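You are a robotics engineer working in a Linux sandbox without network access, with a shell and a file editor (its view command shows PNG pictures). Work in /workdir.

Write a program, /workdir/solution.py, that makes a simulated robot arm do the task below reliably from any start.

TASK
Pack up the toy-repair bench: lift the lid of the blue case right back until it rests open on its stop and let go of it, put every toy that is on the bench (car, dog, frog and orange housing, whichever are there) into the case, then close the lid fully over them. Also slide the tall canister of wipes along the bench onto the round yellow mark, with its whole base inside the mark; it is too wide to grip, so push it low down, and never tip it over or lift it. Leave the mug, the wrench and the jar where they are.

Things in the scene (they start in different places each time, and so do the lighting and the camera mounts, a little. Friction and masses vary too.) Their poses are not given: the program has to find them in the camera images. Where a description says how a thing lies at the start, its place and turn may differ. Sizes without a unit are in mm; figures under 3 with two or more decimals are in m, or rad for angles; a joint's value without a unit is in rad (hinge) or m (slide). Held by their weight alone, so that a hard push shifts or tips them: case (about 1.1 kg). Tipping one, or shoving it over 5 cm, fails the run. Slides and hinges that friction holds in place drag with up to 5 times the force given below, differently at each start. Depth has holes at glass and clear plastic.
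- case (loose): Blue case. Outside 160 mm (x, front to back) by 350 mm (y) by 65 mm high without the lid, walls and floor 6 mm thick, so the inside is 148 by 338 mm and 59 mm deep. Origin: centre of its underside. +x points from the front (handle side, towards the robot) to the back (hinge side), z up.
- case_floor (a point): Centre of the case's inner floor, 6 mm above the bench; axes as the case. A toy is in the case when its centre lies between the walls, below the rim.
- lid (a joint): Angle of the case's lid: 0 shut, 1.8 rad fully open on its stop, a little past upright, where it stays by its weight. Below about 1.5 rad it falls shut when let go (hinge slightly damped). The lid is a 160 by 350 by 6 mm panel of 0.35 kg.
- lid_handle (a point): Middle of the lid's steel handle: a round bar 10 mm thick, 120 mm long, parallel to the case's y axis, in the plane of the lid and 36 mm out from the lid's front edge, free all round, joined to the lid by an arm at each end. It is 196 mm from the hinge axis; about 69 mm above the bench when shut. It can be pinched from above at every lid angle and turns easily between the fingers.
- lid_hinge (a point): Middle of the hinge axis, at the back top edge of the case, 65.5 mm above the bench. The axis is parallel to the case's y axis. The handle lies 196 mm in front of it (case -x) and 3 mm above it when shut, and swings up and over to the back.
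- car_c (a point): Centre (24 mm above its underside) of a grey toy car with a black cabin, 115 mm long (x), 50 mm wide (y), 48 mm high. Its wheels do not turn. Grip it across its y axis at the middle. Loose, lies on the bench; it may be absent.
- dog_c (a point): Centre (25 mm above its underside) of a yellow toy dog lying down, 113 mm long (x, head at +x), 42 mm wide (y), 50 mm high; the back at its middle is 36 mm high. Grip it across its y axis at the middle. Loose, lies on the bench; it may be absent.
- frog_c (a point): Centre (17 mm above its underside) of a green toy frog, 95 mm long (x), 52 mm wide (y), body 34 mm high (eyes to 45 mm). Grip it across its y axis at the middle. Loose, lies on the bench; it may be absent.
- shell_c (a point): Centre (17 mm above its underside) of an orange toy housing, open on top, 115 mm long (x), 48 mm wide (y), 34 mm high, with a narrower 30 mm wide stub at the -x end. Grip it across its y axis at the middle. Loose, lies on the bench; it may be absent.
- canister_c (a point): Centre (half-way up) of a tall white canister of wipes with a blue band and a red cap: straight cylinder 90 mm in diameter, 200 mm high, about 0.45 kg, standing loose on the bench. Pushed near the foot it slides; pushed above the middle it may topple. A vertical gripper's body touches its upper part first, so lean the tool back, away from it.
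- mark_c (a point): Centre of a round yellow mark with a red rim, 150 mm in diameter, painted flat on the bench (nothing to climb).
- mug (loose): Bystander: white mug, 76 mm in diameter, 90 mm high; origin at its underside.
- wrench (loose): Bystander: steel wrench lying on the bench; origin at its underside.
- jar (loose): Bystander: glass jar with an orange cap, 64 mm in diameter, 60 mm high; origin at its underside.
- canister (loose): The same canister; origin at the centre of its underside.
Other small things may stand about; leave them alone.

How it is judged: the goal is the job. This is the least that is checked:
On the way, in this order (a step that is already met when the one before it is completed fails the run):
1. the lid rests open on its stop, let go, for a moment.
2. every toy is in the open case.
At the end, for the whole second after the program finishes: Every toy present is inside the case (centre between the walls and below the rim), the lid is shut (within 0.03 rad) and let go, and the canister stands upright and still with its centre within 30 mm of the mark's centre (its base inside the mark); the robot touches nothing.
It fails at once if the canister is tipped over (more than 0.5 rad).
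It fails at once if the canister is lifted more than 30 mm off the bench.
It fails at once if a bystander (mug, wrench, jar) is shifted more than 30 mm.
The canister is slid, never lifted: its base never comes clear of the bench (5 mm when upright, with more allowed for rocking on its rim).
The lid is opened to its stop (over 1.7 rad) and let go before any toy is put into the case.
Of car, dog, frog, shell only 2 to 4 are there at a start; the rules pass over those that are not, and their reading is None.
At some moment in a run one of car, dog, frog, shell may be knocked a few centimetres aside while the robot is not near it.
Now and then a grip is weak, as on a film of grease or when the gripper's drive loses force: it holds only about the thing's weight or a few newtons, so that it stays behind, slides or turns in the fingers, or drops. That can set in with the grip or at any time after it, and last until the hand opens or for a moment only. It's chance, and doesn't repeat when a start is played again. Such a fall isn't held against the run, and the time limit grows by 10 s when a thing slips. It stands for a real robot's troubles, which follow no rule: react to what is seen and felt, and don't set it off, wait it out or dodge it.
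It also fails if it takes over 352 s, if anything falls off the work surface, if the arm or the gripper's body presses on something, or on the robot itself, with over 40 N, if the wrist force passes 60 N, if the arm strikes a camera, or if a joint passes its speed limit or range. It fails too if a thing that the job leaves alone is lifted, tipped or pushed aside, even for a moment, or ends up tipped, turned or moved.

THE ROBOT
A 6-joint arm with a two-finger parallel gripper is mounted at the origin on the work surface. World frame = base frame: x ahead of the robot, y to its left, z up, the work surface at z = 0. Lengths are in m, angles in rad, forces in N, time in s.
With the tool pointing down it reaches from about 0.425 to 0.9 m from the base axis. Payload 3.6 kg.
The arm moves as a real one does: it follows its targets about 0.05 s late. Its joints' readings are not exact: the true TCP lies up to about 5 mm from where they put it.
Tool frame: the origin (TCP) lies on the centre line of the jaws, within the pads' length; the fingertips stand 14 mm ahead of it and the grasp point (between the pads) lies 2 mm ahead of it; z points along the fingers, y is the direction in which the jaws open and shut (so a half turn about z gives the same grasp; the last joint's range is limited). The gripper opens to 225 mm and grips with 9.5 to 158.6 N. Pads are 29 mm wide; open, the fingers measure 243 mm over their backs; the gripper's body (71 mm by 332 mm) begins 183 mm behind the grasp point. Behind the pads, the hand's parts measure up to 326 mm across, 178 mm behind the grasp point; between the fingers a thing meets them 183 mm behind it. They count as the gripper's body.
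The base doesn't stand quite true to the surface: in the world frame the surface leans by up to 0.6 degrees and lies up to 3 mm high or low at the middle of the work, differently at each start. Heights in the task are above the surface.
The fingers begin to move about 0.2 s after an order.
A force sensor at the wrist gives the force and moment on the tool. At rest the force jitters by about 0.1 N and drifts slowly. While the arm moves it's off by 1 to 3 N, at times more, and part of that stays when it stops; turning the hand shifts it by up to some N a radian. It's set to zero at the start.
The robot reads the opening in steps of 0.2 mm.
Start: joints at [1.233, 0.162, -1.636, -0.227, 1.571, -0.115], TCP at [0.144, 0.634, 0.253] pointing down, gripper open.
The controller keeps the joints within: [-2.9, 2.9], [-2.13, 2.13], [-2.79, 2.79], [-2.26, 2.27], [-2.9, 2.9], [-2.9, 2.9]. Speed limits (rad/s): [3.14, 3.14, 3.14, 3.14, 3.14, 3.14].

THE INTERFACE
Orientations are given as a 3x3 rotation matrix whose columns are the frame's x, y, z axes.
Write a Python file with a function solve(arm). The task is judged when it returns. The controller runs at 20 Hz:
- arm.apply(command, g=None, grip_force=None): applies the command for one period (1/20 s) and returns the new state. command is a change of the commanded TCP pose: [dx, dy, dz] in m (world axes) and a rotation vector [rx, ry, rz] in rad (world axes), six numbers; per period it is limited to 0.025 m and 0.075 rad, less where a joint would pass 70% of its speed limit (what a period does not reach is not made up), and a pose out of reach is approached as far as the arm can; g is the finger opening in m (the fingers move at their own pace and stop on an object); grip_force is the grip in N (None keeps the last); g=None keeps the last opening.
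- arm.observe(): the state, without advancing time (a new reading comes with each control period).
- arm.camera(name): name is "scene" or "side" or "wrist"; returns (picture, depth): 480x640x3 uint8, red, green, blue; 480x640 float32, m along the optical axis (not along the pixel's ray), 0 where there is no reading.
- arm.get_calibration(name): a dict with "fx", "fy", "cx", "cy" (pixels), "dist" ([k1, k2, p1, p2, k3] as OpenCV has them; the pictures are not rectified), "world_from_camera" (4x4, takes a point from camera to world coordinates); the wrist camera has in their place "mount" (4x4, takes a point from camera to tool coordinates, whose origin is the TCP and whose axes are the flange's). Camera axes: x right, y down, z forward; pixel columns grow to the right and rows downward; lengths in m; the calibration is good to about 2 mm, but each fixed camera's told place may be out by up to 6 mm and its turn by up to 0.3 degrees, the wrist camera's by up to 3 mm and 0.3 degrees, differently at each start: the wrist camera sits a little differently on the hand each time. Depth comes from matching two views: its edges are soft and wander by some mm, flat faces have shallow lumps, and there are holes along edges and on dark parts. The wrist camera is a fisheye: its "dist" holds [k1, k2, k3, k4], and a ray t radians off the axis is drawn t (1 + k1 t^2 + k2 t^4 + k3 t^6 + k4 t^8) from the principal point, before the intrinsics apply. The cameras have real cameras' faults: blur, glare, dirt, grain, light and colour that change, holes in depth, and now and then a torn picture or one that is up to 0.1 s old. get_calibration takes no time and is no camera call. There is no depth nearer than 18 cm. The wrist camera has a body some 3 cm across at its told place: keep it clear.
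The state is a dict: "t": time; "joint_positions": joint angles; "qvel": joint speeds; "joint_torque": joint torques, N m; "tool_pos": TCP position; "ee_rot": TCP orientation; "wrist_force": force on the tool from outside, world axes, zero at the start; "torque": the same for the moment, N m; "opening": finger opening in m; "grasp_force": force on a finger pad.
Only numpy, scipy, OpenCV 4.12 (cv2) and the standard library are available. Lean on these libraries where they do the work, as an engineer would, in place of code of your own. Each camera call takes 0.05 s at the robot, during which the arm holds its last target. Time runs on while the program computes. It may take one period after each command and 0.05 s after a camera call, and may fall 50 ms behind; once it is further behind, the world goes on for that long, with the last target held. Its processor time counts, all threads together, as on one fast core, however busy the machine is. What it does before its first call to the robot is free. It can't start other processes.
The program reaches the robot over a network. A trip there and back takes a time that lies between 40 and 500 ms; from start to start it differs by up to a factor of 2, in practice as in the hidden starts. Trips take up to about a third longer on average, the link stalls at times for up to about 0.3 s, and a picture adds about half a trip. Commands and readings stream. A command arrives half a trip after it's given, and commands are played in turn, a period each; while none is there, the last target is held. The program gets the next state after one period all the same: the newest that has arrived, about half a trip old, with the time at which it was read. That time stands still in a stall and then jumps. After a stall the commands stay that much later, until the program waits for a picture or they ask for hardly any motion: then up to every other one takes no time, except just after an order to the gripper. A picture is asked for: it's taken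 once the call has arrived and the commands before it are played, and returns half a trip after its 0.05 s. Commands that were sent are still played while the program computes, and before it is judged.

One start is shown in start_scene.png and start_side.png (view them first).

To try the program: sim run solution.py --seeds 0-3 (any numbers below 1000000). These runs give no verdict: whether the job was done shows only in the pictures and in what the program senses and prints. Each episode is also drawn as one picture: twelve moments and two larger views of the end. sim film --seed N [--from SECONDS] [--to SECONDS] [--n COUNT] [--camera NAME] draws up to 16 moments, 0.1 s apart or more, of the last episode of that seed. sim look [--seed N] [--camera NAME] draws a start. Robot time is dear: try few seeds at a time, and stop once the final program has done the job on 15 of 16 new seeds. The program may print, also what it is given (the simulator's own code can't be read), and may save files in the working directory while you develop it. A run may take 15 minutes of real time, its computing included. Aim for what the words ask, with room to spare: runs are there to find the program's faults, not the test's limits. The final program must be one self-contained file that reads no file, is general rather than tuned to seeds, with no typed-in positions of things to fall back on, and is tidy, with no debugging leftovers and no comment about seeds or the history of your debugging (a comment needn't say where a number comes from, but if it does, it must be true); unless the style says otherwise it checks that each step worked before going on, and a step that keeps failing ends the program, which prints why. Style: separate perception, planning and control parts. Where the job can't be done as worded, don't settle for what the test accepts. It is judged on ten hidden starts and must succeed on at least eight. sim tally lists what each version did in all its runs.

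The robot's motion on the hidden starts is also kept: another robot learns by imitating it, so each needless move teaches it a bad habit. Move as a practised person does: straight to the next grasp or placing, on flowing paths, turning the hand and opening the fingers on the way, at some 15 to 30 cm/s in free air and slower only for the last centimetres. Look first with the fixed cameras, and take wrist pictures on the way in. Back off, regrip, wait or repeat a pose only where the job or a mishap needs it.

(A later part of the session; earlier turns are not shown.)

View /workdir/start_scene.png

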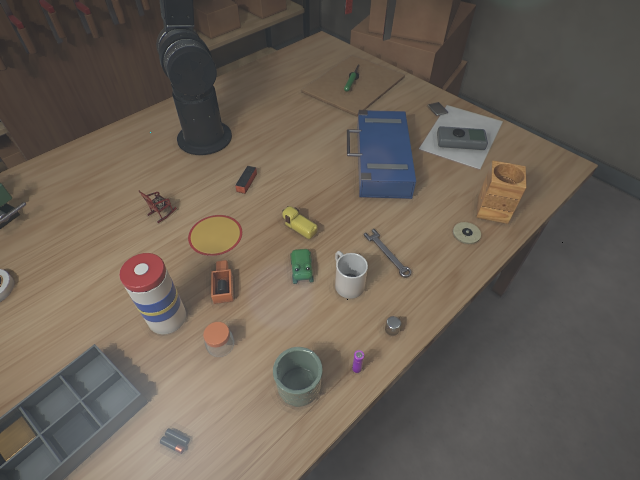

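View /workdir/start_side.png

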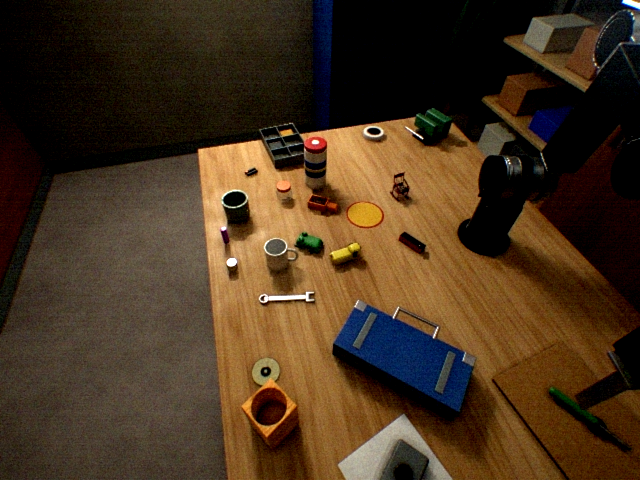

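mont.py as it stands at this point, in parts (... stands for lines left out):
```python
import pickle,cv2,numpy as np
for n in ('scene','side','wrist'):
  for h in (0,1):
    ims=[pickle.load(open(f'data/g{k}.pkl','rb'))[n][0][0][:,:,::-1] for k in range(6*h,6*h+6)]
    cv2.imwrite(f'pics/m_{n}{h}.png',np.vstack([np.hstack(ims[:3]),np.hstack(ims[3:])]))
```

```bash
cd /workdir; cat > solution.py <<'E'
"""Pack up the toy-repair bench.

Opens the case, puts the toys in, shuts the lid and slides the canister onto its mark.

Parts:  things (sizes and poses) -> perception -> planning -> control -> the job.
A tool pose is a 6-vector: x, y, z, yaw, and a lean given as a rotation vector (x, y).
"""
import itertools
from dataclasses import dataclass, replace

import cv2
import numpy as np
from scipy import ndimage, optimize
from scipy.spatial.transform import Rotation

cv2.setNumThreads(1)


class StepFailed(Exception):
    """A step of the job could not be done."""


# ======================================================================================
# Things
# ======================================================================================

CASE_SIZE = (0.160, 0.350)
CASE_INSIDE = (0.148, 0.338)
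CASE_FLOOR, CASE_RIM, LID_TOP = 0.006, 0.065, 0.0715
HINGE_X, HINGE_Z = 0.080, 0.0655
LID_STOP, HANDLE_ARM, HANDLE_RISE = 1.8, 0.196, 0.003
CANISTER_RADIUS, CANISTER_HEIGHT = 0.045, 0.200
MARK_RADIUS = 0.075
TOY_SIZES = {  # length, width, height
    "car": (0.115, 0.050, 0.048),
    "dog": (0.113, 0.042, 0.050),
    "frog": (0.095, 0.052, 0.045),
    "shell": (0.115, 0.048, 0.034),
}

TIP_AHEAD = 0.014  # fingertips ahead of the TCP
FINGER_WIDTH, FINGER_THICK = 0.029, 0.009


def heading(angle):
    return np.array([np.cos(angle), np.sin(angle)])


def turn(angle):
    c, s = np.cos(angle), np.sin(angle)
    return np.array([[c, -s], [s, c]])


def wrap(angle, period=2 * np.pi):
    return (angle + period / 2) % period - period / 2


def lattice(*axes):
    """All combinations of the axes' values, one per row."""
    return np.stack(np.meshgrid(*axes, indexing="ij"), -1).reshape(-1, len(axes))


@dataclass
class Placed:
    """Something with a place and a turn on the bench."""
    xy: np.ndarray
    yaw: float

    def to_local(self, xy):
        return (xy - self.xy) @ turn(self.yaw)

    def to_world(self, xy):
        return np.asarray(xy) @ turn(self.yaw).T + self.xy

    def within(self, xy, size, margin=0.0):
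        return np.all(np.abs(self.to_local(xy)) < np.array(size[:2]) / 2 + margin, axis=-1)


@dataclass
class Toy(Placed):
    name: str
    top: float  # height of its highest part above the bench

    @property
    def size(self):
        return TOY_SIZES[self.name]

    @property
    def underside(self):
        """Height of its underside: zero unless it clearly lies on something."""
        raised = self.top - self.size[2]
        return raised if raised > 0.02 else 0.0

    def covers(self, xy, margin=0.0):
        return self.within(xy, self.size, margin)

    def points(self):
        length, width, _ = self.size
        p = lattice(np.linspace(-length, length, 13) / 2, np.linspace(-width, width, 6) / 2,
                    [self.top - 0.03, self.top - 0.015, self.top])
        return np.c_[self.to_world(p[:, :2]), p[:, 2]]


@dataclass
class Case(Placed):
    def on_lid(self, angle, out, along=0.0):
        """Points of the lid's plane, `out` from the hinge; z is the height above the bench."""
        angle, out, along = np.broadcast_arrays(angle, out, along)
        x = HINGE_X - out * np.cos(angle) + HANDLE_RISE * np.sin(angle)
        z = HINGE_Z + out * np.sin(angle) + HANDLE_RISE * np.cos(angle)
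        return np.concatenate([self.to_world(np.stack([x, along], -1)), z[..., None]], -1)

    def handle(self, angle):
        return self.on_lid(angle, HANDLE_ARM)

    def holds(self, toy):
        return bool(self.within(toy.xy, CASE_INSIDE)) and toy.top < CASE_RIM + 0.002

    def points(self, lid_angle):
        """Walls, lid and handle as obstacle points."""
        x, y = np.array(CASE_SIZE) / 2
        z = np.linspace(0.015, CASE_RIM, 4)
        walls = np.r_[lattice([-x, 0.006 - x, x - 0.006, x], np.linspace(-y, y, 30), z),
                      lattice(np.linspace(-x, x, 14), [-y, 0.006 - y, y - 0.006, y], z)]
        lid = np.r_[lattice(np.linspace(0, 2 * x, 11), np.linspace(-y, y, 24)),
                    lattice([0.18, HANDLE_ARM + 0.005], np.linspace(-0.06, 0.06, 11))]
        return np.r_[np.c_[self.to_world(walls[:, :2]), walls[:, 2]], self.on_lid(lid_angle, *lid.T)]


def canister_points(xy):
    angles = np.linspace(0, 2 * np.pi, 24, endpoint=False)
    r, a, z = np.r_[lattice([CANISTER_RADIUS], angles, np.linspace(0.01, CANISTER_HEIGHT, 12)),
                    lattice([0.01, 0.028], angles[::2], [CANISTER_HEIGHT])].T
    return np.c_[xy + (r * heading(a)).T, z]


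def hand_boxes(opening):
    """The hand as boxes (centre, half size) in the tool frame: fingers, slides, body, camera."""
    boxes = []
    for side in (-1, 1):
        boxes.append([[0, side * (opening + FINGER_THICK) / 2, TIP_AHEAD - 0.095],
                      [FINGER_WIDTH / 2, FINGER_THICK / 2, 0.095]])
    boxes.append([[0, 0, -0.180], [0.03, opening / 2 + 0.051, 0.004]])
    boxes.append([[0, 0, -0.246], [0.036, 0.166, 0.065]])
    boxes.append([[0.084, 0, -0.28], [0.02, 0.02, 0.02]])
    return np.array(boxes)


# ======================================================================================
# Perception
# ======================================================================================

CELL = 0.0025
GRID_ORIGIN = np.array([0.10, -0.70])
GRID_SHAPE = (360, 560)
GRID_XY = (GRID_ORIGIN + CELL * lattice(*map(np.arange, GRID_SHAPE))).reshape(*GRID_SHAPE, 2)
GRID_RANGE = np.linalg.norm(GRID_XY, axis=-1)
WORK_AREA = (GRID_RANGE > 0.33) & (GRID_RANGE < 0.88) & (np.abs(GRID_XY[..., 1]) < 0.55)


def window(xy, radius):
    """Grid slices of the square about xy."""
    low = np.floor((xy - radius - GRID_ORIGIN) / CELL).astype(int)
    high = np.ceil((xy + radius - GRID_ORIGIN) / CELL).astype(int) + 1
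    return tuple(slice(max(a, 0), min(b, n)) for a, b, n in zip(low, high, GRID_SHAPE))


def grow(mask, metres):
    size = 2 * int(round(metres / CELL)) + 1
    disc = cv2.getStructuringElement(cv2.MORPH_ELLIPSE, (size, size))
    return cv2.dilate(mask.astype(np.uint8), disc) > 0


class Camera:
    """Lens and place of one camera; `shift` is a measured correction of its told place."""

    def __init__(self, calibration):
        self.on_wrist = "mount" in calibration
        self.frame = np.array(calibration["mount" if self.on_wrist else "world_from_camera"])
        self.focal = np.array([calibration["fx"], calibration["fy"]])
        self.centre = np.array([calibration["cx"], calibration["cy"]])
        self.dist = np.array(calibration["dist"], float)
        self.shift = np.zeros(2)
        matrix = np.eye(3)
        matrix[[0, 1], [0, 1]], matrix[:2, 2] = self.focal, self.centre
        pixels = lattice(np.arange(480.0), np.arange(640.0))[:, None, ::-1].copy()
        undistort = cv2.fisheye.undistortPoints if self.on_wrist else cv2.undistortPoints
        flat = undistort(pixels, matrix, self.dist).reshape(480, 640, 2)
        self.rays = np.dstack([flat, np.ones((480, 640))]).astype(np.float32)

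    def project(self, points):
        flat = points[..., :2] / np.maximum(points[..., 2:], 1e-3)
        r = np.maximum(np.linalg.norm(flat, axis=-1, keepdims=True), 1e-9)
        if self.on_wrist:
            t = np.arctan(r)
            flat = flat / r * t * np.polyval([*self.dist[::-1], 1], t * t)
        else:
            flat = flat * np.polyval([*self.dist[[4, 1, 0]], 1], r * r)
        return flat * self.focal + self.centre


class View:
    """One picture, as points whose z is the height above the bench seen in that picture."""

    def __init__(self, camera, picture, depth, state):
        self.camera, self.picture = camera, picture
        tool_pos, tool_rot = state["tool_pos"], state["ee_rot"]
        self.rot, self.pos = camera.frame[:3, :3], camera.frame[:3, 3] + [*camera.shift, 0]
        if camera.on_wrist:
            self.rot, self.pos = tool_rot @ self.rot, tool_rot @ self.pos + tool_pos
        depth = cv2.medianBlur(np.ascontiguousarray(depth, np.float32), 3)
        xyz = cv2.transform(camera.rays * depth[..., None], np.c_[self.rot, self.pos])
        in_tool = cv2.transform(xyz, np.c_[tool_rot.T, -tool_rot.T @ tool_pos])
        self.valid = depth > 0
        for centre, half in hand_boxes(state["opening"]):
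            self.valid &= cv2.inRange(in_tool, centre - half - 0.014, centre + half + 0.014) == 0
        self.plane = self._fit_bench(xyz[::5, ::5][self.valid[::5, ::5]],
                                     tool_pos[:2] if camera.on_wrist else None)
        xyz[..., 2] -= self.bench_z(xyz[..., :2])
        self.xyz = xyz
        # Pixels on a jump in depth float between the two surfaces.
        step = cv2.morphologyEx(depth, cv2.MORPH_GRADIENT, np.ones((3, 3)))
        self.solid = self.valid & (step < 9 * depth / camera.focal[0] + 0.004)
        self._maps = None

    @staticmethod
    def _fit_bench(points, near):
        keep = (np.abs(points[:, 2]) < 0.03) & (np.abs(points[:, 0] - 0.55) < 0.35)
        keep &= np.abs(points[:, 1]) < 0.55
        if near is not None:
            keep &= np.linalg.norm(points[:, :2] - near, axis=1) < 0.35
        points = points[keep].astype(float)
        if len(points) < 200:
            raise StepFailed("a camera does not show the bench")
        design = np.c_[points[:, :2], np.ones(len(points))]
        plane = np.array([0, 0, np.median(points[:, 2])])
        for band in (0.010, 0.005, 0.003):
            on = np.abs(points[:, 2] - design @ plane) < band
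            plane = np.linalg.lstsq(design[on], points[on, 2], rcond=None)[0]
        return plane

    def bench_z(self, xy):
        return xy[..., 0] * self.plane[0] + xy[..., 1] * self.plane[1] + self.plane[2]

    def look_at(self, xy, height):
        """What the rays through the given places show: height (nan if unknown) and colour."""
        world = np.dstack([xy, self.bench_z(xy) + height])
        pixels = self.camera.project((world - self.pos) @ self.rot).astype(np.float32)
        heights = np.where(self.valid, self.xyz[..., 2], np.float32(np.nan))
        seen = cv2.remap(heights, pixels, None, cv2.INTER_NEAREST, borderValue=np.nan)
        return seen, cv2.remap(self.picture, pixels, None, cv2.INTER_LINEAR)

    def flat_top(self, xy, height):
        """+1 where a surface lies at this height, -1 where there is air, 0 where hidden."""
        seen, _ = self.look_at(xy, height)
        return (np.abs(seen - height) < 0.008).astype(np.float32) - (seen <= height - 0.008)

    def maps(self):
        """Seen from above: greatest height (nan if unseen) and its colour, per grid cell."""
        if self._maps is None:
            keep = np.flatnonzero(self.solid & (np.abs(self.xyz[..., 2] - 0.14) < 0.15))
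            points = self.xyz.reshape(-1, 3)[keep]
            i, j = np.rint((points[:, :2] - GRID_ORIGIN) / CELL).astype(np.int32).T
            inside = (i >= 0) & (i < GRID_SHAPE[0]) & (j >= 0) & (j < GRID_SHAPE[1])
            cells, z, keep = (i * GRID_SHAPE[1] + j)[inside], points[inside, 2], keep[inside]
            height = np.full(GRID_RANGE.size, -1, np.float32)
            np.maximum.at(height, cells, z)
            colour = np.zeros((height.size, 3), np.float32)
            on_top = z == height[cells]
            colour[cells[on_top]] = self.picture.reshape(-1, 3)[keep[on_top]]
            height, colour = height.reshape(GRID_SHAPE), colour.reshape(*GRID_SHAPE, 3)
            hit = (height > -1).astype(np.float32)
            share = cv2.blur(hit, (3, 3))
            weight = np.maximum(share, 1e-3)
            filled = np.where(share > 0.2, cv2.blur(height * hit, (3, 3)) / weight, np.nan)
            self._maps = np.where(hit > 0, height, filled), cv2.blur(colour, (3, 3)) / weight[..., None]
        return self._maps


def fused_height(views):
    return np.fmax.reduce([view.maps()[0] for view in views])


def raised_points(height, lowest):
    """Obstacle points of a height map: the tops, and points down the sides."""
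    height = cv2.medianBlur(np.nan_to_num(height), 3)[::2, ::2]
    xy = GRID_XY[::2, ::2]
    up = (height > lowest) & (height < 0.23)
    layers = [np.c_[xy[up], height[up]]]
    below = cv2.erode(height, np.ones((3, 3)))
    for z in np.arange(0.015, 0.2, 0.02):
        side = up & (height > z + 0.01) & (below < z)
        layers.append(np.c_[xy[side], np.full(side.sum(), z)])
    return np.concatenate(layers)


def fit_rectangle(evidence, xy, size, prior=None):
    """Best place for a rectangle that covers positive evidence and has none around it.

    `xy` holds the places of the evidence's cells.  Returns the pose and the mean evidence
    inside it.  With `prior`, the nearer of two equally good places wins.
    """
    evidence = evidence.astype(np.float32)
    half, border = np.array(size[:2]) / 2, 0.010
    stride = 2 if half[1] < 0.1 else 3

    def weights(local):
        outside = np.max(np.abs(local) - half, axis=-1)
        return np.where(outside < 0, 1.0, np.where(outside < border, -0.7, 0.0))

    coarse = cv2.blur(evidence, (3, 3))[::stride, ::stride]
    coarse_xy = xy[::stride, ::stride]
    n = int((np.linalg.norm(half) + border) / (stride * CELL))
    offsets = stride * CELL * lattice(*[np.arange(-n, n + 1)] * 2).reshape(2 * n + 1, -1, 2)
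    handicap = 0 if prior is None else 1.5 * np.linalg.norm(coarse_xy - prior, axis=-1)
    best = (-np.inf,)
    for yaw in np.linspace(0, np.pi, 24, endpoint=False):
        kernel = weights(offsets @ turn(yaw))
        score = cv2.filter2D(coarse, -1, kernel / (kernel > 0).sum(), borderType=cv2.BORDER_CONSTANT)
        score = score - handicap
        cell = np.unravel_index(np.argmax(score), score.shape)
        best = max(best, (score[cell], *coarse_xy[cell], yaw))

    smooth = cv2.GaussianBlur(evidence, (0, 0), 1.3)
    counts = np.rint(half / 0.004).astype(int)
    local = lattice(*[(np.arange(-c - 2, c + 2) + 0.5) * h / c for c, h in zip(counts, half)])
    weight = weights(local)

    def sample(p, where):
        cells = (where @ turn(p[2]).T + p[:2] - xy[0, 0]) / CELL
        return ndimage.map_coordinates(smooth, cells.T, order=1)

    edge = np.max(np.abs(local) - half, axis=-1) > -0.02
    start = np.array(best[1:])
    pose = optimize.minimize(
        lambda p: -sample(p, local[edge]) @ weight[edge], start, method="Nelder-Mead",
        options=dict(initial_simplex=start + np.r_[[[0, 0, 0]], np.diag([0.004, 0.004, 0.05])],
                     xatol=5e-4, fatol=np.inf, maxfev=120)).x
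    return Placed(pose[:2], pose[2]), sample(pose, local[weight > 0]).mean()


def round_kernel(inner, outer):
    """Kernel that averages over a ring."""
    n = int(0.1 / CELL)
    r = CELL * np.hypot(*np.mgrid[-n:n + 1, -n:n + 1])
    ring = ((r >= inner) & (r < outer)).astype(np.float32)
    return ring / ring.sum()


def peak(score, xy):
    cell = np.unravel_index(np.argmax(score), score.shape)
    return xy[cell].copy(), score[cell]


def find_shut_case(view, near=None):
    """The case, from its lid's flat top; None if the lid is not seen lying shut."""
    if near is None:
        lid_high = WORK_AREA & (np.abs(view.maps()[0] - LID_TOP) < 0.008)
        near, _ = peak(cv2.blur(lid_high.astype(np.float32), (81, 81)), GRID_XY)
    xy = GRID_XY[window(near, 0.31)]
    found, score = fit_rectangle(view.flat_top(xy, LID_TOP), xy, CASE_SIZE, near)
    if score < 0.35:
        return None
    faces_robot = heading(found.yaw) @ found.xy > 0
    return Case(found.xy, wrap(found.yaw if faces_robot else found.yaw + np.pi))


def find_canister(view):
    """Centre of the upright canister, from its cap; None if it is not seen."""
    cap_high = (GRID_RANGE > 0.25) & (np.abs(view.maps()[0] - CANISTER_HEIGHT) < 0.008)
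    near, _ = peak(cv2.blur(cap_high.astype(np.float32), (29, 29)), GRID_XY)
    xy = GRID_XY[window(near, 0.1)]
    kernel = round_kernel(0, CANISTER_RADIUS) - 0.5 * round_kernel(CANISTER_RADIUS, 0.06)
    score = cv2.filter2D(view.flat_top(xy, CANISTER_HEIGHT), -1, kernel)
    centre, quality = peak(cv2.GaussianBlur(score, (0, 0), 1.5), xy)
    return centre if quality > 0.9 else None


def find_mark(views):
    """Centre of the yellow disc with the red rim; None if it is not seen."""
    score = 0
    for view in views:
        seen, colour = view.look_at(GRID_XY, 0.0)
        bare = np.abs(seen) < 0.007
        red, green, blue = cv2.split(np.log(cv2.GaussianBlur(colour, (3, 3), 0) + np.float32(12)))
        for tint, kernel in (
                (red - green, round_kernel(0.069, 0.076)
                 - (round_kernel(0.055, 0.065) + round_kernel(0.080, 0.090)) / 2),
                (green - blue, (round_kernel(0, 0.068) - round_kernel(0.080, 0.095)) / 2)):
            tint = np.clip(tint - np.median(tint[bare & WORK_AREA]), -0.4, 0.4)
            score = score + cv2.filter2D(np.where(bare, tint, 0), -1, kernel)
    centre, quality = peak(np.where(WORK_AREA, score, 0), GRID_XY)
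    return centre if quality > 0.15 else None


def toy_colours(view):
    """For each toy, the grid cells that have its colour, white-balanced on the wooden bench."""
    height, colour = view.maps()
    wood = np.median(colour[WORK_AREA & (np.abs(height) < 0.004)][::7], axis=0)
    balanced = np.clip(colour * (np.float32([0.78, 0.66, 0.51]) / wood), 0, None)
    hue, saturation, _ = cv2.split(cv2.cvtColor(balanced, cv2.COLOR_RGB2HSV))
    return {
        "car": saturation < 0.16,
        "dog": (hue > 39) & (hue < 72) & (saturation > 0.30),
        "frog": (hue > 85) & (hue < 165) & (saturation > 0.18),
        "shell": ((hue < 27) | (hue > 350)) & (saturation > 0.28),
    }


def fixtures_mask(case, lid_angle, canister):
    """Grid cells taken by the case's walls and lid and by the canister."""
    mask = np.zeros(GRID_SHAPE, bool)
    part = window(case.xy, 0.25)
    x, y = np.moveaxis(case.to_local(GRID_XY[part]), -1, 0)
    back = HINGE_X + (0.05 if lid_angle else 0)
    mask[part] = (x > -HINGE_X - 0.008) & (x < back + 0.008) & (np.abs(y) < CASE_SIZE[1] / 2 + 0.008)
    if lid_angle:
        mask[part] &= ~case.within(GRID_XY[part], CASE_INSIDE, -0.007)
    else:
        mask[part] |= (np.abs(x + 0.1) < 0.03) & (np.abs(y) < 0.075)
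    part = window(canister, 0.06)
    mask[part] |= np.linalg.norm(GRID_XY[part] - canister, axis=-1) < CANISTER_RADIUS + 0.008
    return mask


def toy_evidence(height, case, fixtures):
    """+1 where the height map may show a toy, -1 where it shows none, 0 where it cannot tell."""
    about_case = np.zeros(GRID_SHAPE, bool)
    part = window(case.xy, 0.3)
    about_case[part] = case.within(GRID_XY[part], CASE_SIZE, 0.05)
    # Only about the case can a toy lie higher than its own height.
    too_high = grow((height > 0.057) & ~about_case & ~fixtures, 0.008)
    evidence = (height > 0.014).astype(np.float32) - (height <= 0.014)
    evidence[too_high] = -1
    evidence[fixtures] = 0
    return evidence


def measure_top(height, toy, fixtures):
    part = window(toy.xy, 0.08)
    values = height[part][toy.covers(GRID_XY[part], -0.003) & ~fixtures[part]]
    values = values[np.isfinite(values)]
    return float(np.percentile(values, 93)) if len(values) else toy.size[2]


def find_toys(views, case, fixtures):
    """The toys on the bench or in the case, by colour (first view) and outline (all views)."""
    height = fused_height(views)
    evidence = toy_evidence(height, case, fixtures)
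    raised = (views[0].maps()[0] > 0.014) & (evidence > 0) & WORK_AREA
    colours = {name: mask & raised for name, mask in toy_colours(views[0]).items()}
    toys = {}
    for name, own in colours.items():
        density = cv2.GaussianBlur(own[::2, ::2].astype(np.float32), (0, 0), 3.5)
        others = np.any([mask for other, mask in colours.items() if other not in (name, "car")], axis=0)
        best = 0.4
        for _ in range(3):
            seed, amount = peak(density, GRID_XY[::2, ::2])
            if amount < 0.15:
                break
            density[np.linalg.norm(GRID_XY[::2, ::2] - seed, axis=-1) < 0.07] = 0
            part = window(seed, 0.11)
            mine = np.where(evidence[part] > 0, 0.7 + 0.3 * own[part] - 1.2 * others[part], evidence[part])
            pose, score = fit_rectangle(mine, GRID_XY[part], TOY_SIZES[name], seed)
            toy = Toy(pose.xy, pose.yaw, name, 0.0)
            toy.top = measure_top(height, toy, fixtures)
            share = own[part][toy.covers(GRID_XY[part])].mean()
            if score > best and share > 0.15 and toy.top > 0.024:
                best, toys[name] = score, toy
    return toys


def refine_toy(view, toy, others, case, fixtures):
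    """The toy as the wrist camera sees it near its expected place; None if it is not there."""
    height = view.maps()[0]
    part = window(toy.xy, 0.15)
    evidence = toy_evidence(height, case, fixtures)[part]
    if toy.name == "shell":  # open on top: fill its hollow
        closed = cv2.morphologyEx((evidence > 0).astype(np.uint8), cv2.MORPH_CLOSE, np.ones((9, 9)))
        evidence[closed > 0] = 1
    for other in others:
        evidence[other.covers(GRID_XY[part], 0.004) & (evidence > 0)] = 0
    pose, score = fit_rectangle(evidence, GRID_XY[part], toy.size, toy.xy)
    if score < 0.45:
        return None
    found = replace(toy, xy=pose.xy, yaw=pose.yaw)
    return replace(found, top=measure_top(height, found, fixtures))


def measure_lid_angle(view, case):
    """The lid's angle; None if the lid is not seen."""
    points = view.xyz[view.valid & (np.abs(view.xyz[..., 2] - 0.16) < 0.105)]
    x, y = case.to_local(points[:, :2]).T
    ahead, up = HINGE_X - x, points[:, 2] - HINGE_Z
    out = np.hypot(ahead, up)
    on_lid = (out > 0.07) & (out < 0.15) & (np.abs(y) < 0.155)
    if on_lid.sum() < 60:
        return None
    angle, out = np.arctan2(up, ahead)[on_lid], out[on_lid]
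    counts, edges = np.histogram(angle, np.arange(-0.1, 2.1, 0.1))
    middle = edges[np.argmax(np.convolve(counts, [1, 1], "valid")) + 1]
    near = np.abs(angle - middle) < 0.15
    face = LID_TOP - HINGE_Z if middle < 1 else HANDLE_RISE
    return float(np.median((angle - face / out)[near]))


def find_open_handle(view, case):
    """How far along the case's x axis the open lid's handle lies from its expected place."""
    expected = case.handle(LID_STOP)
    points = view.xyz[view.valid & (np.abs(view.xyz[..., 2] - expected[2]) < 0.015)]
    x, y = ((points[:, :2] - expected[:2]) @ turn(case.yaw)).T
    on_bar = (np.abs(x) < 0.05) & (np.abs(y) < 0.055)
    return float(np.median(x[on_bar])) if on_bar.sum() > 20 else None


class Bench:
    """Height of the bench in the robot's frame: the fixed cameras' slope, the wrist's heights."""

    def __init__(self, views):
        self.plane = np.mean([view.plane for view in views], axis=0)
        self.samples = []

    def add(self, view, xy):
        self.samples.append([*xy, view.bench_z(xy) - self.plane @ [*xy, 1]])

    def z(self, xy):
        z = np.asarray(xy) @ self.plane[:2] + self.plane[2]
        if self.samples:
            samples = np.array(self.samples)
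            distance = np.linalg.norm(np.asarray(xy)[..., None, :] - samples[:, :2], axis=-1)
            weight = 1 / (distance + 0.03) ** 2
            z = z + weight @ samples[:, 2] / weight.sum(-1)
        return z

    def lift(self, points):
        """World points from points whose z is the height above the bench."""
        points = np.array(points, float)
        points[..., 2] += self.z(points[..., :2])
        return points


# ======================================================================================
# Planning
# ======================================================================================

SHOULDER_Z, UPPER_ARM, FOREARM, WRIST_LINK, SIDE_OFFSET, TOOL_LENGTH = (
    0.2798, 0.4294, 0.3445, 0.2408, 0.0748, 0.3738)
JOINT_LOW = np.array([-2.8, -2.0, -2.68, -2.15, 0.5, -2.8])
JOINT_HIGH = np.array([2.8, 2.0, -0.3, 2.15, 2.64, 2.8])

PERIOD = 0.05
FREE_SPEED, ACCELERATION, JOINT_SPEED = 0.28, 0.7, 1.7
TURN_LENGTH = 0.22  # metres of travel that one radian of turning counts as
METRIC = np.array([1, 1, 1, TURN_LENGTH, TURN_LENGTH, TURN_LENGTH])

HOVER_HEIGHT = 0.135
HOVER_OPENING = 0.100
TRAVEL_CLEARANCE = 0.025


def make_pose(position, yaw, lean=(0.0, 0.0)):
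    return np.array([*position, yaw, *lean])


def raised(pose, height):
    return pose + [0, 0, height, 0, 0, 0]


def at_least(pose, z):
    return raised(pose, max(z - pose[2], 0))


def rotations(poses):
    poses = np.atleast_2d(poses)
    lean = Rotation.from_rotvec(np.c_[poses[:, 4:], np.zeros(len(poses))])
    return (lean * Rotation.from_euler("z", poses[:, 3])).as_matrix() * [1, -1, -1]


def joint_angles(poses):
    """Inverse kinematics, elbow up; the last joint follows the yaw without wrapping."""
    poses = np.atleast_2d(poses)
    rot = rotations(poses)
    x, y, z = (poses[:, :3] - TOOL_LENGTH * rot[:, :, 2]).T
    reach = np.sqrt(np.maximum(x * x + y * y - SIDE_OFFSET ** 2, 1e-6))
    q1 = np.arctan2(y, x) - np.arctan2(SIDE_OFFSET, reach)
    rot = Rotation.from_euler("z", -q1).as_matrix() @ rot
    q5 = np.arccos(-rot[:, 1, 2])
    pitch = np.arctan2(-rot[:, 2, 2], rot[:, 0, 2])
    q6 = q1 - poses[:, 3]
    q6 = q6 + wrap(np.arctan2(-rot[:, 1, 0], -rot[:, 1, 1]) - q6)
    out, up = reach - WRIST_LINK * np.sin(pitch), z - SHOULDER_Z - WRIST_LINK * np.cos(pitch)
    bend = np.arccos(np.clip((out ** 2 + up ** 2 - UPPER_ARM ** 2 - FOREARM ** 2)
                             / (2 * UPPER_ARM * FOREARM), -1, 1))
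    q2 = np.arctan2(out, up) - np.arctan2(FOREARM * np.sin(bend), UPPER_ARM + FOREARM * np.cos(bend))
    return np.c_[q1, q2, -bend, pitch - q2 - bend, q5, q6]


def reachable(poses, slack=0.0):
    q = joint_angles(poses)
    return bool(np.all((q > JOINT_LOW - slack) & (q < JOINT_HIGH + slack)))


def clearance(poses, boxes, obstacles, far=0.04):
    """For each pose, the least distance (up to `far`) from tool-frame boxes to the obstacles."""
    poses = np.atleast_2d(poses)
    result = np.full(len(poses), far)
    obstacles = np.ascontiguousarray(obstacles.T)
    for k, (pose, rot) in enumerate(zip(poses, rotations(poses))):
        near = obstacles[:, obstacles[2] > pose[2] - 0.05 - far]
        local = rot.T @ (near - pose[:3, None])
        local = local[:, (np.abs(local[0]) < 0.11 + far) & (np.abs(local[1]) < 0.17 + far)]
        if local.size:
            gap = np.abs(local - boxes[:, 0, :, None]) - boxes[:, 1, :, None]
            distance = np.linalg.norm(np.maximum(gap, 0), axis=1) + np.minimum(gap.max(axis=1), 0)
            result[k] = min(far, distance.min())
    return result


def arc_length(path):
    return np.r_[0, np.cumsum(np.linalg.norm(np.diff(path, axis=0) * METRIC, axis=1))]


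def resample(path, at):
    length = arc_length(path)
    return np.column_stack([np.interp(at, length, column) for column in path.T])


def evenly(path, step):
    length = arc_length(path)[-1]
    return resample(path, np.linspace(0, length, int(length / step) + 3))


def rounded(*corners):
    """Path along the straight lines between the poses, with the corners rounded off."""
    kept = [corners[0]]
    for corner in corners[1:-1]:
        if min(np.linalg.norm((corner - other) * METRIC) for other in (kept[-1], corners[-1])) > 0.004:
            kept.append(corner)
    kept.append(corners[-1])
    pieces = [kept[0]]
    t = np.linspace(0, 1, 20)[:, None]
    for before, corner, after in zip(kept, kept[1:], kept[2:]):
        enter, leave = (corner + leg * min(0.5, 0.11 / np.linalg.norm(leg * METRIC))
                        for leg in (before - corner, after - corner))
        pieces.append((1 - t) ** 2 * enter + 2 * t * (1 - t) * corner + t ** 2 * leave)
    return np.vstack([*pieces, kept[-1]])


def timed(path, speed=FREE_SPEED, end_speed=0.03):
    """The path as one pose per control period, slowing for bends and for the last centimetres."""
    path = evenly(path, 0.002)
    s = arc_length(path)
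    if s[-1] < 2e-4:
        return path[-1:]
    ds = np.diff(s)
    scaled = ndimage.gaussian_filter1d(np.gradient(path * METRIC, s, axis=0), 2, axis=0)
    curvature = np.linalg.norm(np.gradient(scaled, s, axis=0), axis=1)
    joint_rate = np.abs(np.gradient(joint_angles(path), s, axis=0)).max(axis=1)
    v = np.minimum.reduce([np.full(len(s), speed), np.sqrt(1.5 * ACCELERATION / (curvature + 1e-6)),
                           JOINT_SPEED / (joint_rate + 1e-6), end_speed + 4 * (s[-1] - s)])
    v[0] = v[-1] = 0
    gain = 2 * ACCELERATION * s
    v2 = np.minimum.accumulate(v ** 2 - gain) + gain
    v = np.sqrt(np.maximum(np.minimum.accumulate((v2 + gain)[::-1])[::-1] - gain, 0))
    t = np.r_[0, np.cumsum(2 * ds / (v[1:] + v[:-1]))]
    ticks = np.linspace(0, t[-1], int(np.ceil(t[-1] / PERIOD)) + 1)
    return resample(path, np.interp(ticks[1:], t, s))


def plan_route(start, goal, leave_z, arrive_z, boxes, obstacles):
    """Shortest clear path that rises to `leave_z`, crosses over and comes down from `arrive_z`."""
    first, last = at_least(start, leave_z), at_least(goal, arrive_z)
    across = turn(np.pi / 2) @ (goal - start)[:2]
    across /= max(np.linalg.norm(across), 1e-6)
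    base = min(first[2], last[2])
    paths = [rounded(start, at_least(first, base + up), at_least(last, base + up), goal)
             for up in (0, 0.02, 0.05, 0.09, 0.13, 0.17)]
    for share, aside, up in [*itertools.product((0.5, 0.8), (-0.15, -0.08, 0.08, 0.15), (0,)),
                             *itertools.product((0.3, 0.5, 0.75), (0,), (0.06, 0.13, 0.18))]:
        via = first + share * (last - first) + [*(aside * across), up, 0, 0, 0]
        paths.append(rounded(start, first, via, last, goal))
    # Near its ends a path may be as close to things as the ends themselves are.
    at_ends = clearance([start, goal], boxes, obstacles) - 0.003
    best = (-np.inf, None)
    for path in sorted(paths, key=lambda p: arc_length(p)[-1]):
        poses = evenly(path, 0.015)
        if not reachable(poses, slack=0.05):
            continue
        needed = np.full(len(poses), TRAVEL_CLEARANCE)
        for end, room in zip((start, goal), at_ends):
            sideways = np.linalg.norm(((poses - end) * METRIC)[:, [0, 1, 3, 4, 5]], axis=1)
            needed = np.minimum(needed, room + 0.3 * sideways)
        spare = np.min(clearance(poses, boxes, obstacles) - needed)
        if spare >= 0:
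            return path
        if spare > best[0]:
            best = (spare, path)
    if best[0] < -0.012:
        raise StepFailed("there is no clear path for the hand")
    return best[1]


def nearest_yaws(yaw, current):
    """The tool yaws that give the same grasp, the least turn first."""
    nearest = current + wrap(yaw - current, np.pi)
    return sorted((nearest + k * np.pi for k in (-1, 0, 1)), key=lambda a: abs(a - current))


def plan_lid_swing(case, bench, angles, current_yaw):
    """Tool poses that hold the handle from above at the given lid angles."""
    positions = bench.lift(case.handle(np.asarray(angles))) - [0, 0, 0.005]
    for lean, yaw in itertools.product((0, 0.1, 0.2), nearest_yaws(case.yaw + np.pi / 2, current_yaw)):
        poses = np.array([make_pose(p, yaw, lean * heading(case.yaw + np.pi / 2)) for p in positions])
        if reachable(poses):
            return poses
    raise StepFailed("the lid's handle is out of reach")


@dataclass
class Grasp:
    toy: Toy
    pose: np.ndarray
    opening: float
    offset: float  # of the fingers from the toy's middle, along the tool's x axis
    pitch: float  # of the tool about the jaws' axis
    above_underside: float  # height of the TCP above the toy's underside
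    room: float  # least clearance of the hand
    cost: float

    def load_box(self):
        length, width, height = self.toy.size
        sag = abs(np.sin(self.pitch)) * length / 2
        return np.array([[[-self.offset, 0, self.above_underside - height / 2],
                          [length / 2, width / 2, height / 2 + sag]]])


def plan_grasp(toy, bench, obstacles, current_yaw, next_yaw):
    """A grip across the toy's middle that keeps the fingers and the wide body clear; or None."""
    distance = np.linalg.norm(obstacles[:, :2] - toy.xy, axis=1)
    low = obstacles[(distance < 0.13) & (obstacles[:, 2] < 0.16)]
    high = obstacles[(distance < 0.30) & (obstacles[:, 2] > 0.12)]
    floor = bench.z(toy.xy) + toy.underside
    along, across = heading(toy.yaw), heading(toy.yaw + np.pi / 2)

    options = []
    for gap, slide, aside in itertools.product(
            ((HOVER_OPENING - toy.size[1]) / 2, 0.017, 0.011, 0.007), (0, -0.012, 0.012), (0, -0.5, 0.5)):
        xy = toy.xy + slide * along + aside * gap * across
        poses = [make_pose([*xy, floor + z], toy.yaw) for z in (0.024, 0.07)]
        opening = toy.size[1] + 2 * gap
        room = clearance(poses, hand_boxes(opening)[:2], low).min()
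        inner = gap * (1 - abs(aside))
        cost = (0.05 * (HOVER_OPENING - opening) + 0.3 * abs(slide) + 0.1 * abs(aside) * gap
                + 70 * (max(0.014 - room, 0) ** 2 + max(0.012 - inner, 0) ** 2))
        options.append((cost, room, opening, slide, aside * gap))
        if cost < 1e-6:
            break
    finger_cost, finger_room, opening, slide, aside = min(options)
    xy = toy.xy + slide * along + aside * across

    best = None
    yaws = sorted(nearest_yaws(toy.yaw, current_yaw),
                  key=lambda a: abs(a - current_yaw) + abs(a - next_yaw))
    postures = sorted((0.5 * (tip - 0.010) + 0.03 * abs(roll) + 0.02 * abs(pitch), tip, roll, pitch)
                      for tip in (0.010, 0.015) for roll in (0, -0.06, 0.06, -0.12, 0.12, -0.25, 0.25)
                      for pitch in (0, -0.15, 0.15, -0.3, 0.3))
    for (effort, tip, roll, pitch), yaw in itertools.product(postures, yaws):
        cost = finger_cost + effort + 0.001 * yaws.index(yaw)
        if best and cost >= best.cost:
            continue
        pose = make_pose([*xy, floor + tip + TIP_AHEAD + abs(roll) * opening / 2], yaw,
                         turn(yaw) @ [roll, pitch])
        if not reachable([pose, raised(pose, 0.1)]):
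            continue
        room = clearance(pose, hand_boxes(opening), high)[0]
        if roll or pitch:
            room = min(room, clearance(pose, hand_boxes(opening), low)[0] + max(0.014 - finger_room, 0))
        cost += 2 * max(0.013 - room, 0)
        if not best or cost < best.cost:
            best = Grasp(toy, pose, opening, slide * np.cos(yaw - toy.yaw), pitch, pose[2] - floor,
                         min(room, finger_room), cost)
    return best


def plan_slot(case, toy, packed, still_to_come):
    """Where along the case's y axis the toy goes: the far end of the farthest gap that fits."""
    half_length = CASE_INSIDE[1] / 2
    taken = sorted((y.min(), y.max()) for y in (case.to_local(t.points()[:, :2])[:, 1] for t in packed))
    edges = [-half_length, *np.ravel(taken), half_length]
    gaps = [(low, high) for low, high in zip(edges[::2], edges[1::2]) if high - low > toy.size[1] + 0.032]
    if not gaps:
        raise StepFailed(f"there is no room in the case for the {toy.name}")
    low, high = gaps[-1]
    sharing = [toy, *still_to_come] if len(gaps) == 1 else [toy]
    margin = (high - low - sum(t.size[1] for t in sharing)) / (len(sharing) + 1)
    return high - np.clip(margin, 0.016, 0.045) - toy.size[1] / 2


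def plan_release(case, bench, grasp, slot, obstacles, drop):
    """Tool pose that holds the toy crosswise in its slot, `drop` above the case's floor."""
    options = []
    for yaw in nearest_yaws(case.yaw, grasp.pose[3]):
        xy = case.to_world([0, slot]) + grasp.offset * heading(yaw)
        pose = make_pose([*xy, bench.z(xy) + CASE_FLOOR + grasp.above_underside + drop], yaw,
                         turn(yaw) @ [0, grasp.pitch])
        if reachable([pose, raised(pose, 0.1)]):
            room = clearance(pose, hand_boxes(0.06)[2:], obstacles)[0]
            options.append((100 * max(0.02 - room, 0) + abs(yaw - grasp.pose[3]), len(options), pose))
    if not options:
        raise StepFailed("the case is out of reach")
    return min(options)[2]


PUSH_OPENING = 0.052


def plan_push(canister, mark, bench, obstacles, current_yaw):
    """Start and end pose of a low push, the canister cradled between the two fingertips.

    The push goes straight to the mark, or else part of the way on the least oblique free line.
    """
    bearing, distance = np.arctan2(*(mark - canister)[::-1]), np.linalg.norm(mark - canister)
    boxes = hand_boxes(PUSH_OPENING)
    tip_height = 0.012
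    for veer, lean, run_up in itertools.product(
            (0, -0.3, 0.3, -0.6, 0.6, -1.0, 1.0), (0.35, 0.2), (0.025, 0.012)):
        forward = heading(bearing + veer)
        end = canister + forward * (distance if veer == 0 else min(distance / 2, 0.08))
        swept = np.linspace(canister, end, 15)[3:]
        if np.linalg.norm(obstacles[:, None, :2] - swept, axis=-1).min() < CANISTER_RADIUS + 0.008:
            continue
        behind = (np.sqrt(CANISTER_RADIUS ** 2 - (PUSH_OPENING / 2) ** 2)
                  + TIP_AHEAD * np.sin(lean) + FINGER_WIDTH / 2 * np.cos(lean))
        height = tip_height + TIP_AHEAD * np.cos(lean) + FINGER_WIDTH / 2 * np.sin(lean)
        ends = bench.lift([[*(canister - (behind + run_up) * forward), height],
                           [*(end - behind * forward), height]])
        for yaw in nearest_yaws(bearing + veer, current_yaw):
            first, last = (make_pose(p, yaw, lean * heading(bearing + veer - np.pi / 2)) for p in ends)
            poses = np.r_[[raised(first, 0.1), raised(first, 0.05)], np.linspace(first, last, 12)]
            if reachable(poses) and clearance(poses, boxes, obstacles).min() > 0.012:
                return first, last
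    raise StepFailed("there is no room to push the canister")


# ======================================================================================
# Control
# ======================================================================================

GRIP_DELAY = 4  # control periods from an order to the fingers' first motion
FINGER_SPEED = 0.13


class Robot:
    """Streams poses to the arm, works the gripper and takes pictures."""

    def __init__(self, arm):
        self.arm = arm
        self.cameras = {name: Camera(arm.get_calibration(name)) for name in ("scene", "side", "wrist")}
        self.state = arm.observe()
        rot = self.state["ee_rot"]
        self.pose = make_pose(self.state["tool_pos"], np.arctan2(rot[1, 0], rot[0, 0]))
        self.opening = self.state["opening"]

    def step(self, pose, opening=None, force=None):
        before, after = rotations([self.pose, pose])
        command = np.r_[(pose - self.pose)[:3], Rotation.from_matrix(after @ before.T).as_rotvec()]
        self.state = self.arm.apply(command, g=opening, grip_force=force)
        self.pose = pose
        if opening is not None:
            self.opening = opening

    def hold(self, periods):
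        for _ in range(periods):
            self.step(self.pose)

    def follow(self, poses, opening=None, after=0, alarm=None):
        """Plays the poses, ordering `opening` after some periods.  Brakes and returns False
        if `alarm(state)` goes off."""
        for k, pose in enumerate(poses):
            self.step(pose, opening if k == min(after, len(poses) - 1) else None)
            if alarm and alarm(self.state):
                for ahead in np.cumsum([0.8, 0.6, 0.4, 0.2]):
                    self.step(np.array([np.interp(k + ahead, np.arange(len(poses)), c) for c in poses.T]))
                return False
        return True

    def pressing(self, limit):
        """An alarm for a wrist force that has grown by more than `limit`."""
        start = self.state["wrist_force"]
        return lambda state: np.linalg.norm(state["wrist_force"] - start) > limit

    def grip(self, force):
        """Shuts the fingers and returns the opening at which they come to rest."""
        wide = self.opening
        self.step(self.pose, 0.0, force)
        readings = [self.state]
        for _ in range(60):
            self.hold(1)
            if self.state["t"] > readings[-1]["t"] + 0.02:
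                readings.append(self.state)
                openings = [state["opening"] for state in readings[-3:]]
                if len(openings) == 3 and np.ptp(openings) < 0.0007 and openings[-1] < wide - 0.004:
                    break
        return self.state["opening"]

    def release(self, opening):
        """Orders the fingers open and waits until they have let go."""
        travel = max(opening - self.state["opening"], 0)
        self.step(self.pose, opening)
        self.hold(GRIP_DELAY + int(min(travel, 0.012) / FINGER_SPEED / PERIOD))

    def look(self, name):
        if name == "wrist":
            self.hold(3)  # the arm lags, and a picture may be a little old
        picture, depth = self.arm.camera(name)
        self.state = self.arm.observe()
        return View(self.cameras[name], picture, depth, self.state)


# ======================================================================================
# The job
# ======================================================================================

ATTEMPTS = 4
HANDLE_OPENING, HANDLE_FORCE, TOY_FORCE = 0.036, 20.0, 14.0


class Job:
    def __init__(self, arm):
        self.robot = Robot(arm)
        self.lid_angle = 0.0
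        self.toys = {}  # still to be packed
        self.packed = {}
        self.case = self.canister = self.mark = self.bench = self.clutter = None
        self.side = None

    def report(self, text):
        print(f"[{self.robot.state['t']:5.1f} s] {text}")

    def run(self):
        self.survey()
        self.open_lid()
        for _ in range(ATTEMPTS):
            self.pack_toys()
            if self.close_lid():
                break
        else:
            raise StepFailed("the toys do not stay in the case")
        self.slide_canister()
        self.report("done")

    # ---- knowledge of the scene ----

    def survey(self):
        """First look with the fixed cameras."""
        for _ in range(ATTEMPTS):
            views = [self.robot.look("scene"), self.robot.look("side")]
            cases = [find_shut_case(view) for view in views]
            canisters = [find_canister(view) for view in views]
            if all(found is not None for found in cases + canisters):
                break
        else:
            raise StepFailed("the case or the canister is not to be seen")
        self.case, self.canister, self.bench = cases[0], canisters[0], Bench(views)
        views[1].move((cases[0].xy - cases[1].xy + canisters[0] - canisters[1]) / 2)
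        self.views = views
        self.toys = find_toys(views, self.case, self.fixtures())
        self.note_clutter(views)
        self.report("toys found: " + ", ".join(self.toys))

    def fixtures(self):
        return fixtures_mask(self.case, self.lid_angle, self.canister)

    def loose_points(self, height, lowest, toys):
        """Obstacle points in a height map, other than the case, the canister and these toys."""
        points = raised_points(np.where(grow(self.fixtures(), 0.005), 0, height), lowest)
        for toy in toys:
            points = points[~toy.covers(points[:, :2], 0.012)]
        return points

    def obstacles(self, without=None, canister=True):
        parts = [self.clutter, self.case.points(self.lid_angle)]
        parts += [toy.points() for toy in [*self.toys.values(), *self.packed.values()] if toy.name != without]
        if canister:
            parts.append(canister_points(self.canister))
        return self.bench.lift(np.concatenate(parts))
E
cat > tp.py <<'E'
import pickle,time,sys,numpy as np,cv2
from solution import *
import solution as S
def draw(img,p,size,col):
    c=p.to_world(np.array([[1,1],[1,-1],[-1,-1],[-1,1]])*np.array(size[:2])/2)
    cv2.polylines(img,[np.rint((c-GRID_ORIGIN)/CELL)[:,::-1].astype(np.int32)],True,col,1)
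def circ(img,xy,r,col):
    if xy is not None: cv2.circle(img,tuple(np.rint((xy-GRID_ORIGIN)/CELL)[::-1].astype(int).tolist()),int(r/CELL),col,1)
def hm(h): 
    i=cv2.applyColorMap(np.clip((np.nan_to_num(h)+.01)/.1*255,0,255).astype(np.uint8),cv2.COLORMAP_TURBO);i[np.isnan(h)]=0;return i
if __name__=='__main__':
  ims=[]
  for k in range(12):
    d=pickle.load(open(f'data/g{k}.pkl','rb'));T=[time.process_time()]
    def tk(): T.append(time.process_time())
    cams=[Camera(d[n+'_cal']) for n in('scene','side')];tk()
    V=[View(c,*d[n][0],d['s']) for c,n in zip(cams,('scene','side'))];tk()
    [v.maps() for v in V];tk()
    cs=[find_shut_case(v) for v in V];tk();ca=[find_canister(v) for v in V];tk()
    cams[1].shift=(cs[0].xy-cs[1].xy+ca[0]-ca[1])/2;V[1]=View(cams[1],*d['side'][0],d['s']);tk()
    m=find_mark(V);tk();fx=fixtures_mask(cs[0],0,ca[0]);toys=find_toys(V,cs[0],fx);tk()
    print(k,cs[0].xy.round(3),round(cs[0].yaw,3),round(cs[1].yaw,3),(cs[0].xy-cs[1].xy).round(3),ca[0].round(3),(ca[0]-ca[1]).round(3),m,find_mark(V[:1]),[round(measure_lid_angle(v,cs[0]),3) for v in V],{n:round(t.top,3) for n,t in toys.items()})
    img=hm(fused_height(V));draw(img,cs[0],CASE_SIZE,(255,255,255));circ(img,ca[0],.045,(255,255,255));circ(img,m,.075,(0,255,255))
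    for t in toys.values(): draw(img,t,t.size,dict(car=(255,255,255),dog=(0,0,0),frog=(255,0,255),shell=(0,0,255))[t.name])
    ims.append(img[::-1,::-1])
  print(np.diff(T).round(3))
  cv2.imwrite('pics/e.png',np.vstack([np.hstack(ims[i:i+3]) for i in range(0,12,3)]))
E
OMP_NUM_THREADS=1 python3 tp.py
```

View /workdir/pics/e.png

```text
0 [0.459 0.279] 0.749 0.756 [ 0.001 -0.005] [ 0.558 -0.435] [-0.003 -0.01 ] [ 0.3925 -0.2225] [ 0.3925 -0.22  ] [0.003, -0.002] {'dog': 0.049, 'frog': 0.038, 'shell': 0.031}
1 [0.574 0.179] 0.936 0.925 [ 0.001 -0.009] [ 0.452 -0.34 ] [ 0.002 -0.013] [ 0.3725 -0.2225] [ 0.3725 -0.22  ] [0.003, -0.0] {'car': 0.052, 'frog': 0.039}
2 [0.503 0.222] 1.041 1.038 [ 0.006 -0.009] [ 0.558 -0.432] [ 0.005 -0.013] [ 0.38 -0.21] [ 0.3775 -0.2   ] [-0.004, 0.001] {'car': 0.05, 'shell': 0.032}
3 [0.573 0.143] 0.78 0.782 [-0.004 -0.003] [ 0.46  -0.295] [-0.005 -0.003] [ 0.38 -0.25] None [0.001, 0.002] {'dog': 0.05, 'shell': 0.028}
4 [0.522 0.242] 0.77 0.774 [-0.008 -0.006] [ 0.39  -0.307] [-0.012 -0.008] [ 0.3725 -0.2525] None [0.006, 0.005] {'car': 0.05, 'dog': 0.048, 'frog': 0.039, 'shell': 0.031}
5 [0.546 0.235] 0.844 0.838 [-0.002 -0.009] [ 0.5  -0.45] [ 0.002 -0.015] [ 0.405  -0.2625] [ 0.405  -0.2625] [-0.003, 0.001] {'car': 0.049, 'frog': 0.039}
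6 [0.533 0.308] 0.807 0.822 [ 0.002 -0.006] [ 0.34  -0.385] [-0.005 -0.005] [ 0.395 -0.23 ] [ 0.3925 -0.225 ] [0.007, 0.005] {'car': 0.05, 'frog': 0.041}
7 [0.488 0.25 ] 0.862 0.859 [ 0.001 -0.013] [ 0.48  -0.442] [ 0.002 -0.018] [ 0.38 -0.24] [ 0.3775 -0.235 ] [0.0, 0.004] {'car': 0.051, 'dog': 0.049, 'frog': 0.038}
8 [0.579 0.301] 0.989 0.99 [ 0.013 -0.005] [ 0.36  -0.315] [ 0.012 -0.003] [ 0.4025 -0.2375] [ 0.4025 -0.235 ] [0.002, 0.003] {'car': 0.049, 'dog': 0.05, 'frog': 0.039, 'shell': 0.03}
9 [0.496 0.28 ] 0.76 0.772 [-0.006 -0.015] [ 0.4   -0.467] [-0.005 -0.01 ] [ 0.405  -0.2625] [ 0.4025 -0.2575] [-0.008, -0.002] {'car': 0.049, 'dog': 0.049, 'frog': 0.039, 'shell': 0.029}
10 [0.492 0.35 ] 0.989 0.99 [-0.003 -0.005] [ 0.505 -0.385] [-0.01  -0.008] [ 0.4025 -0.255 ] [ 0.4  -0.25] [0.0, -0.0] {'car': 0.05, 'dog': 0.047, 'frog': 0.039, 'shell': 0.029}
11 [0.518 0.293] 0.792 0.797 [ 0.009 -0.009] [ 0.448 -0.435] [ 0.005 -0.01 ] [ 0.3875 -0.2175] [ 0.385 -0.215] [0.001, 0.005] {'car': 0.049, 'shell': 0.029}
[0.055 0.027 0.032 0.084 0.009 0.013 0.093 0.131]
```

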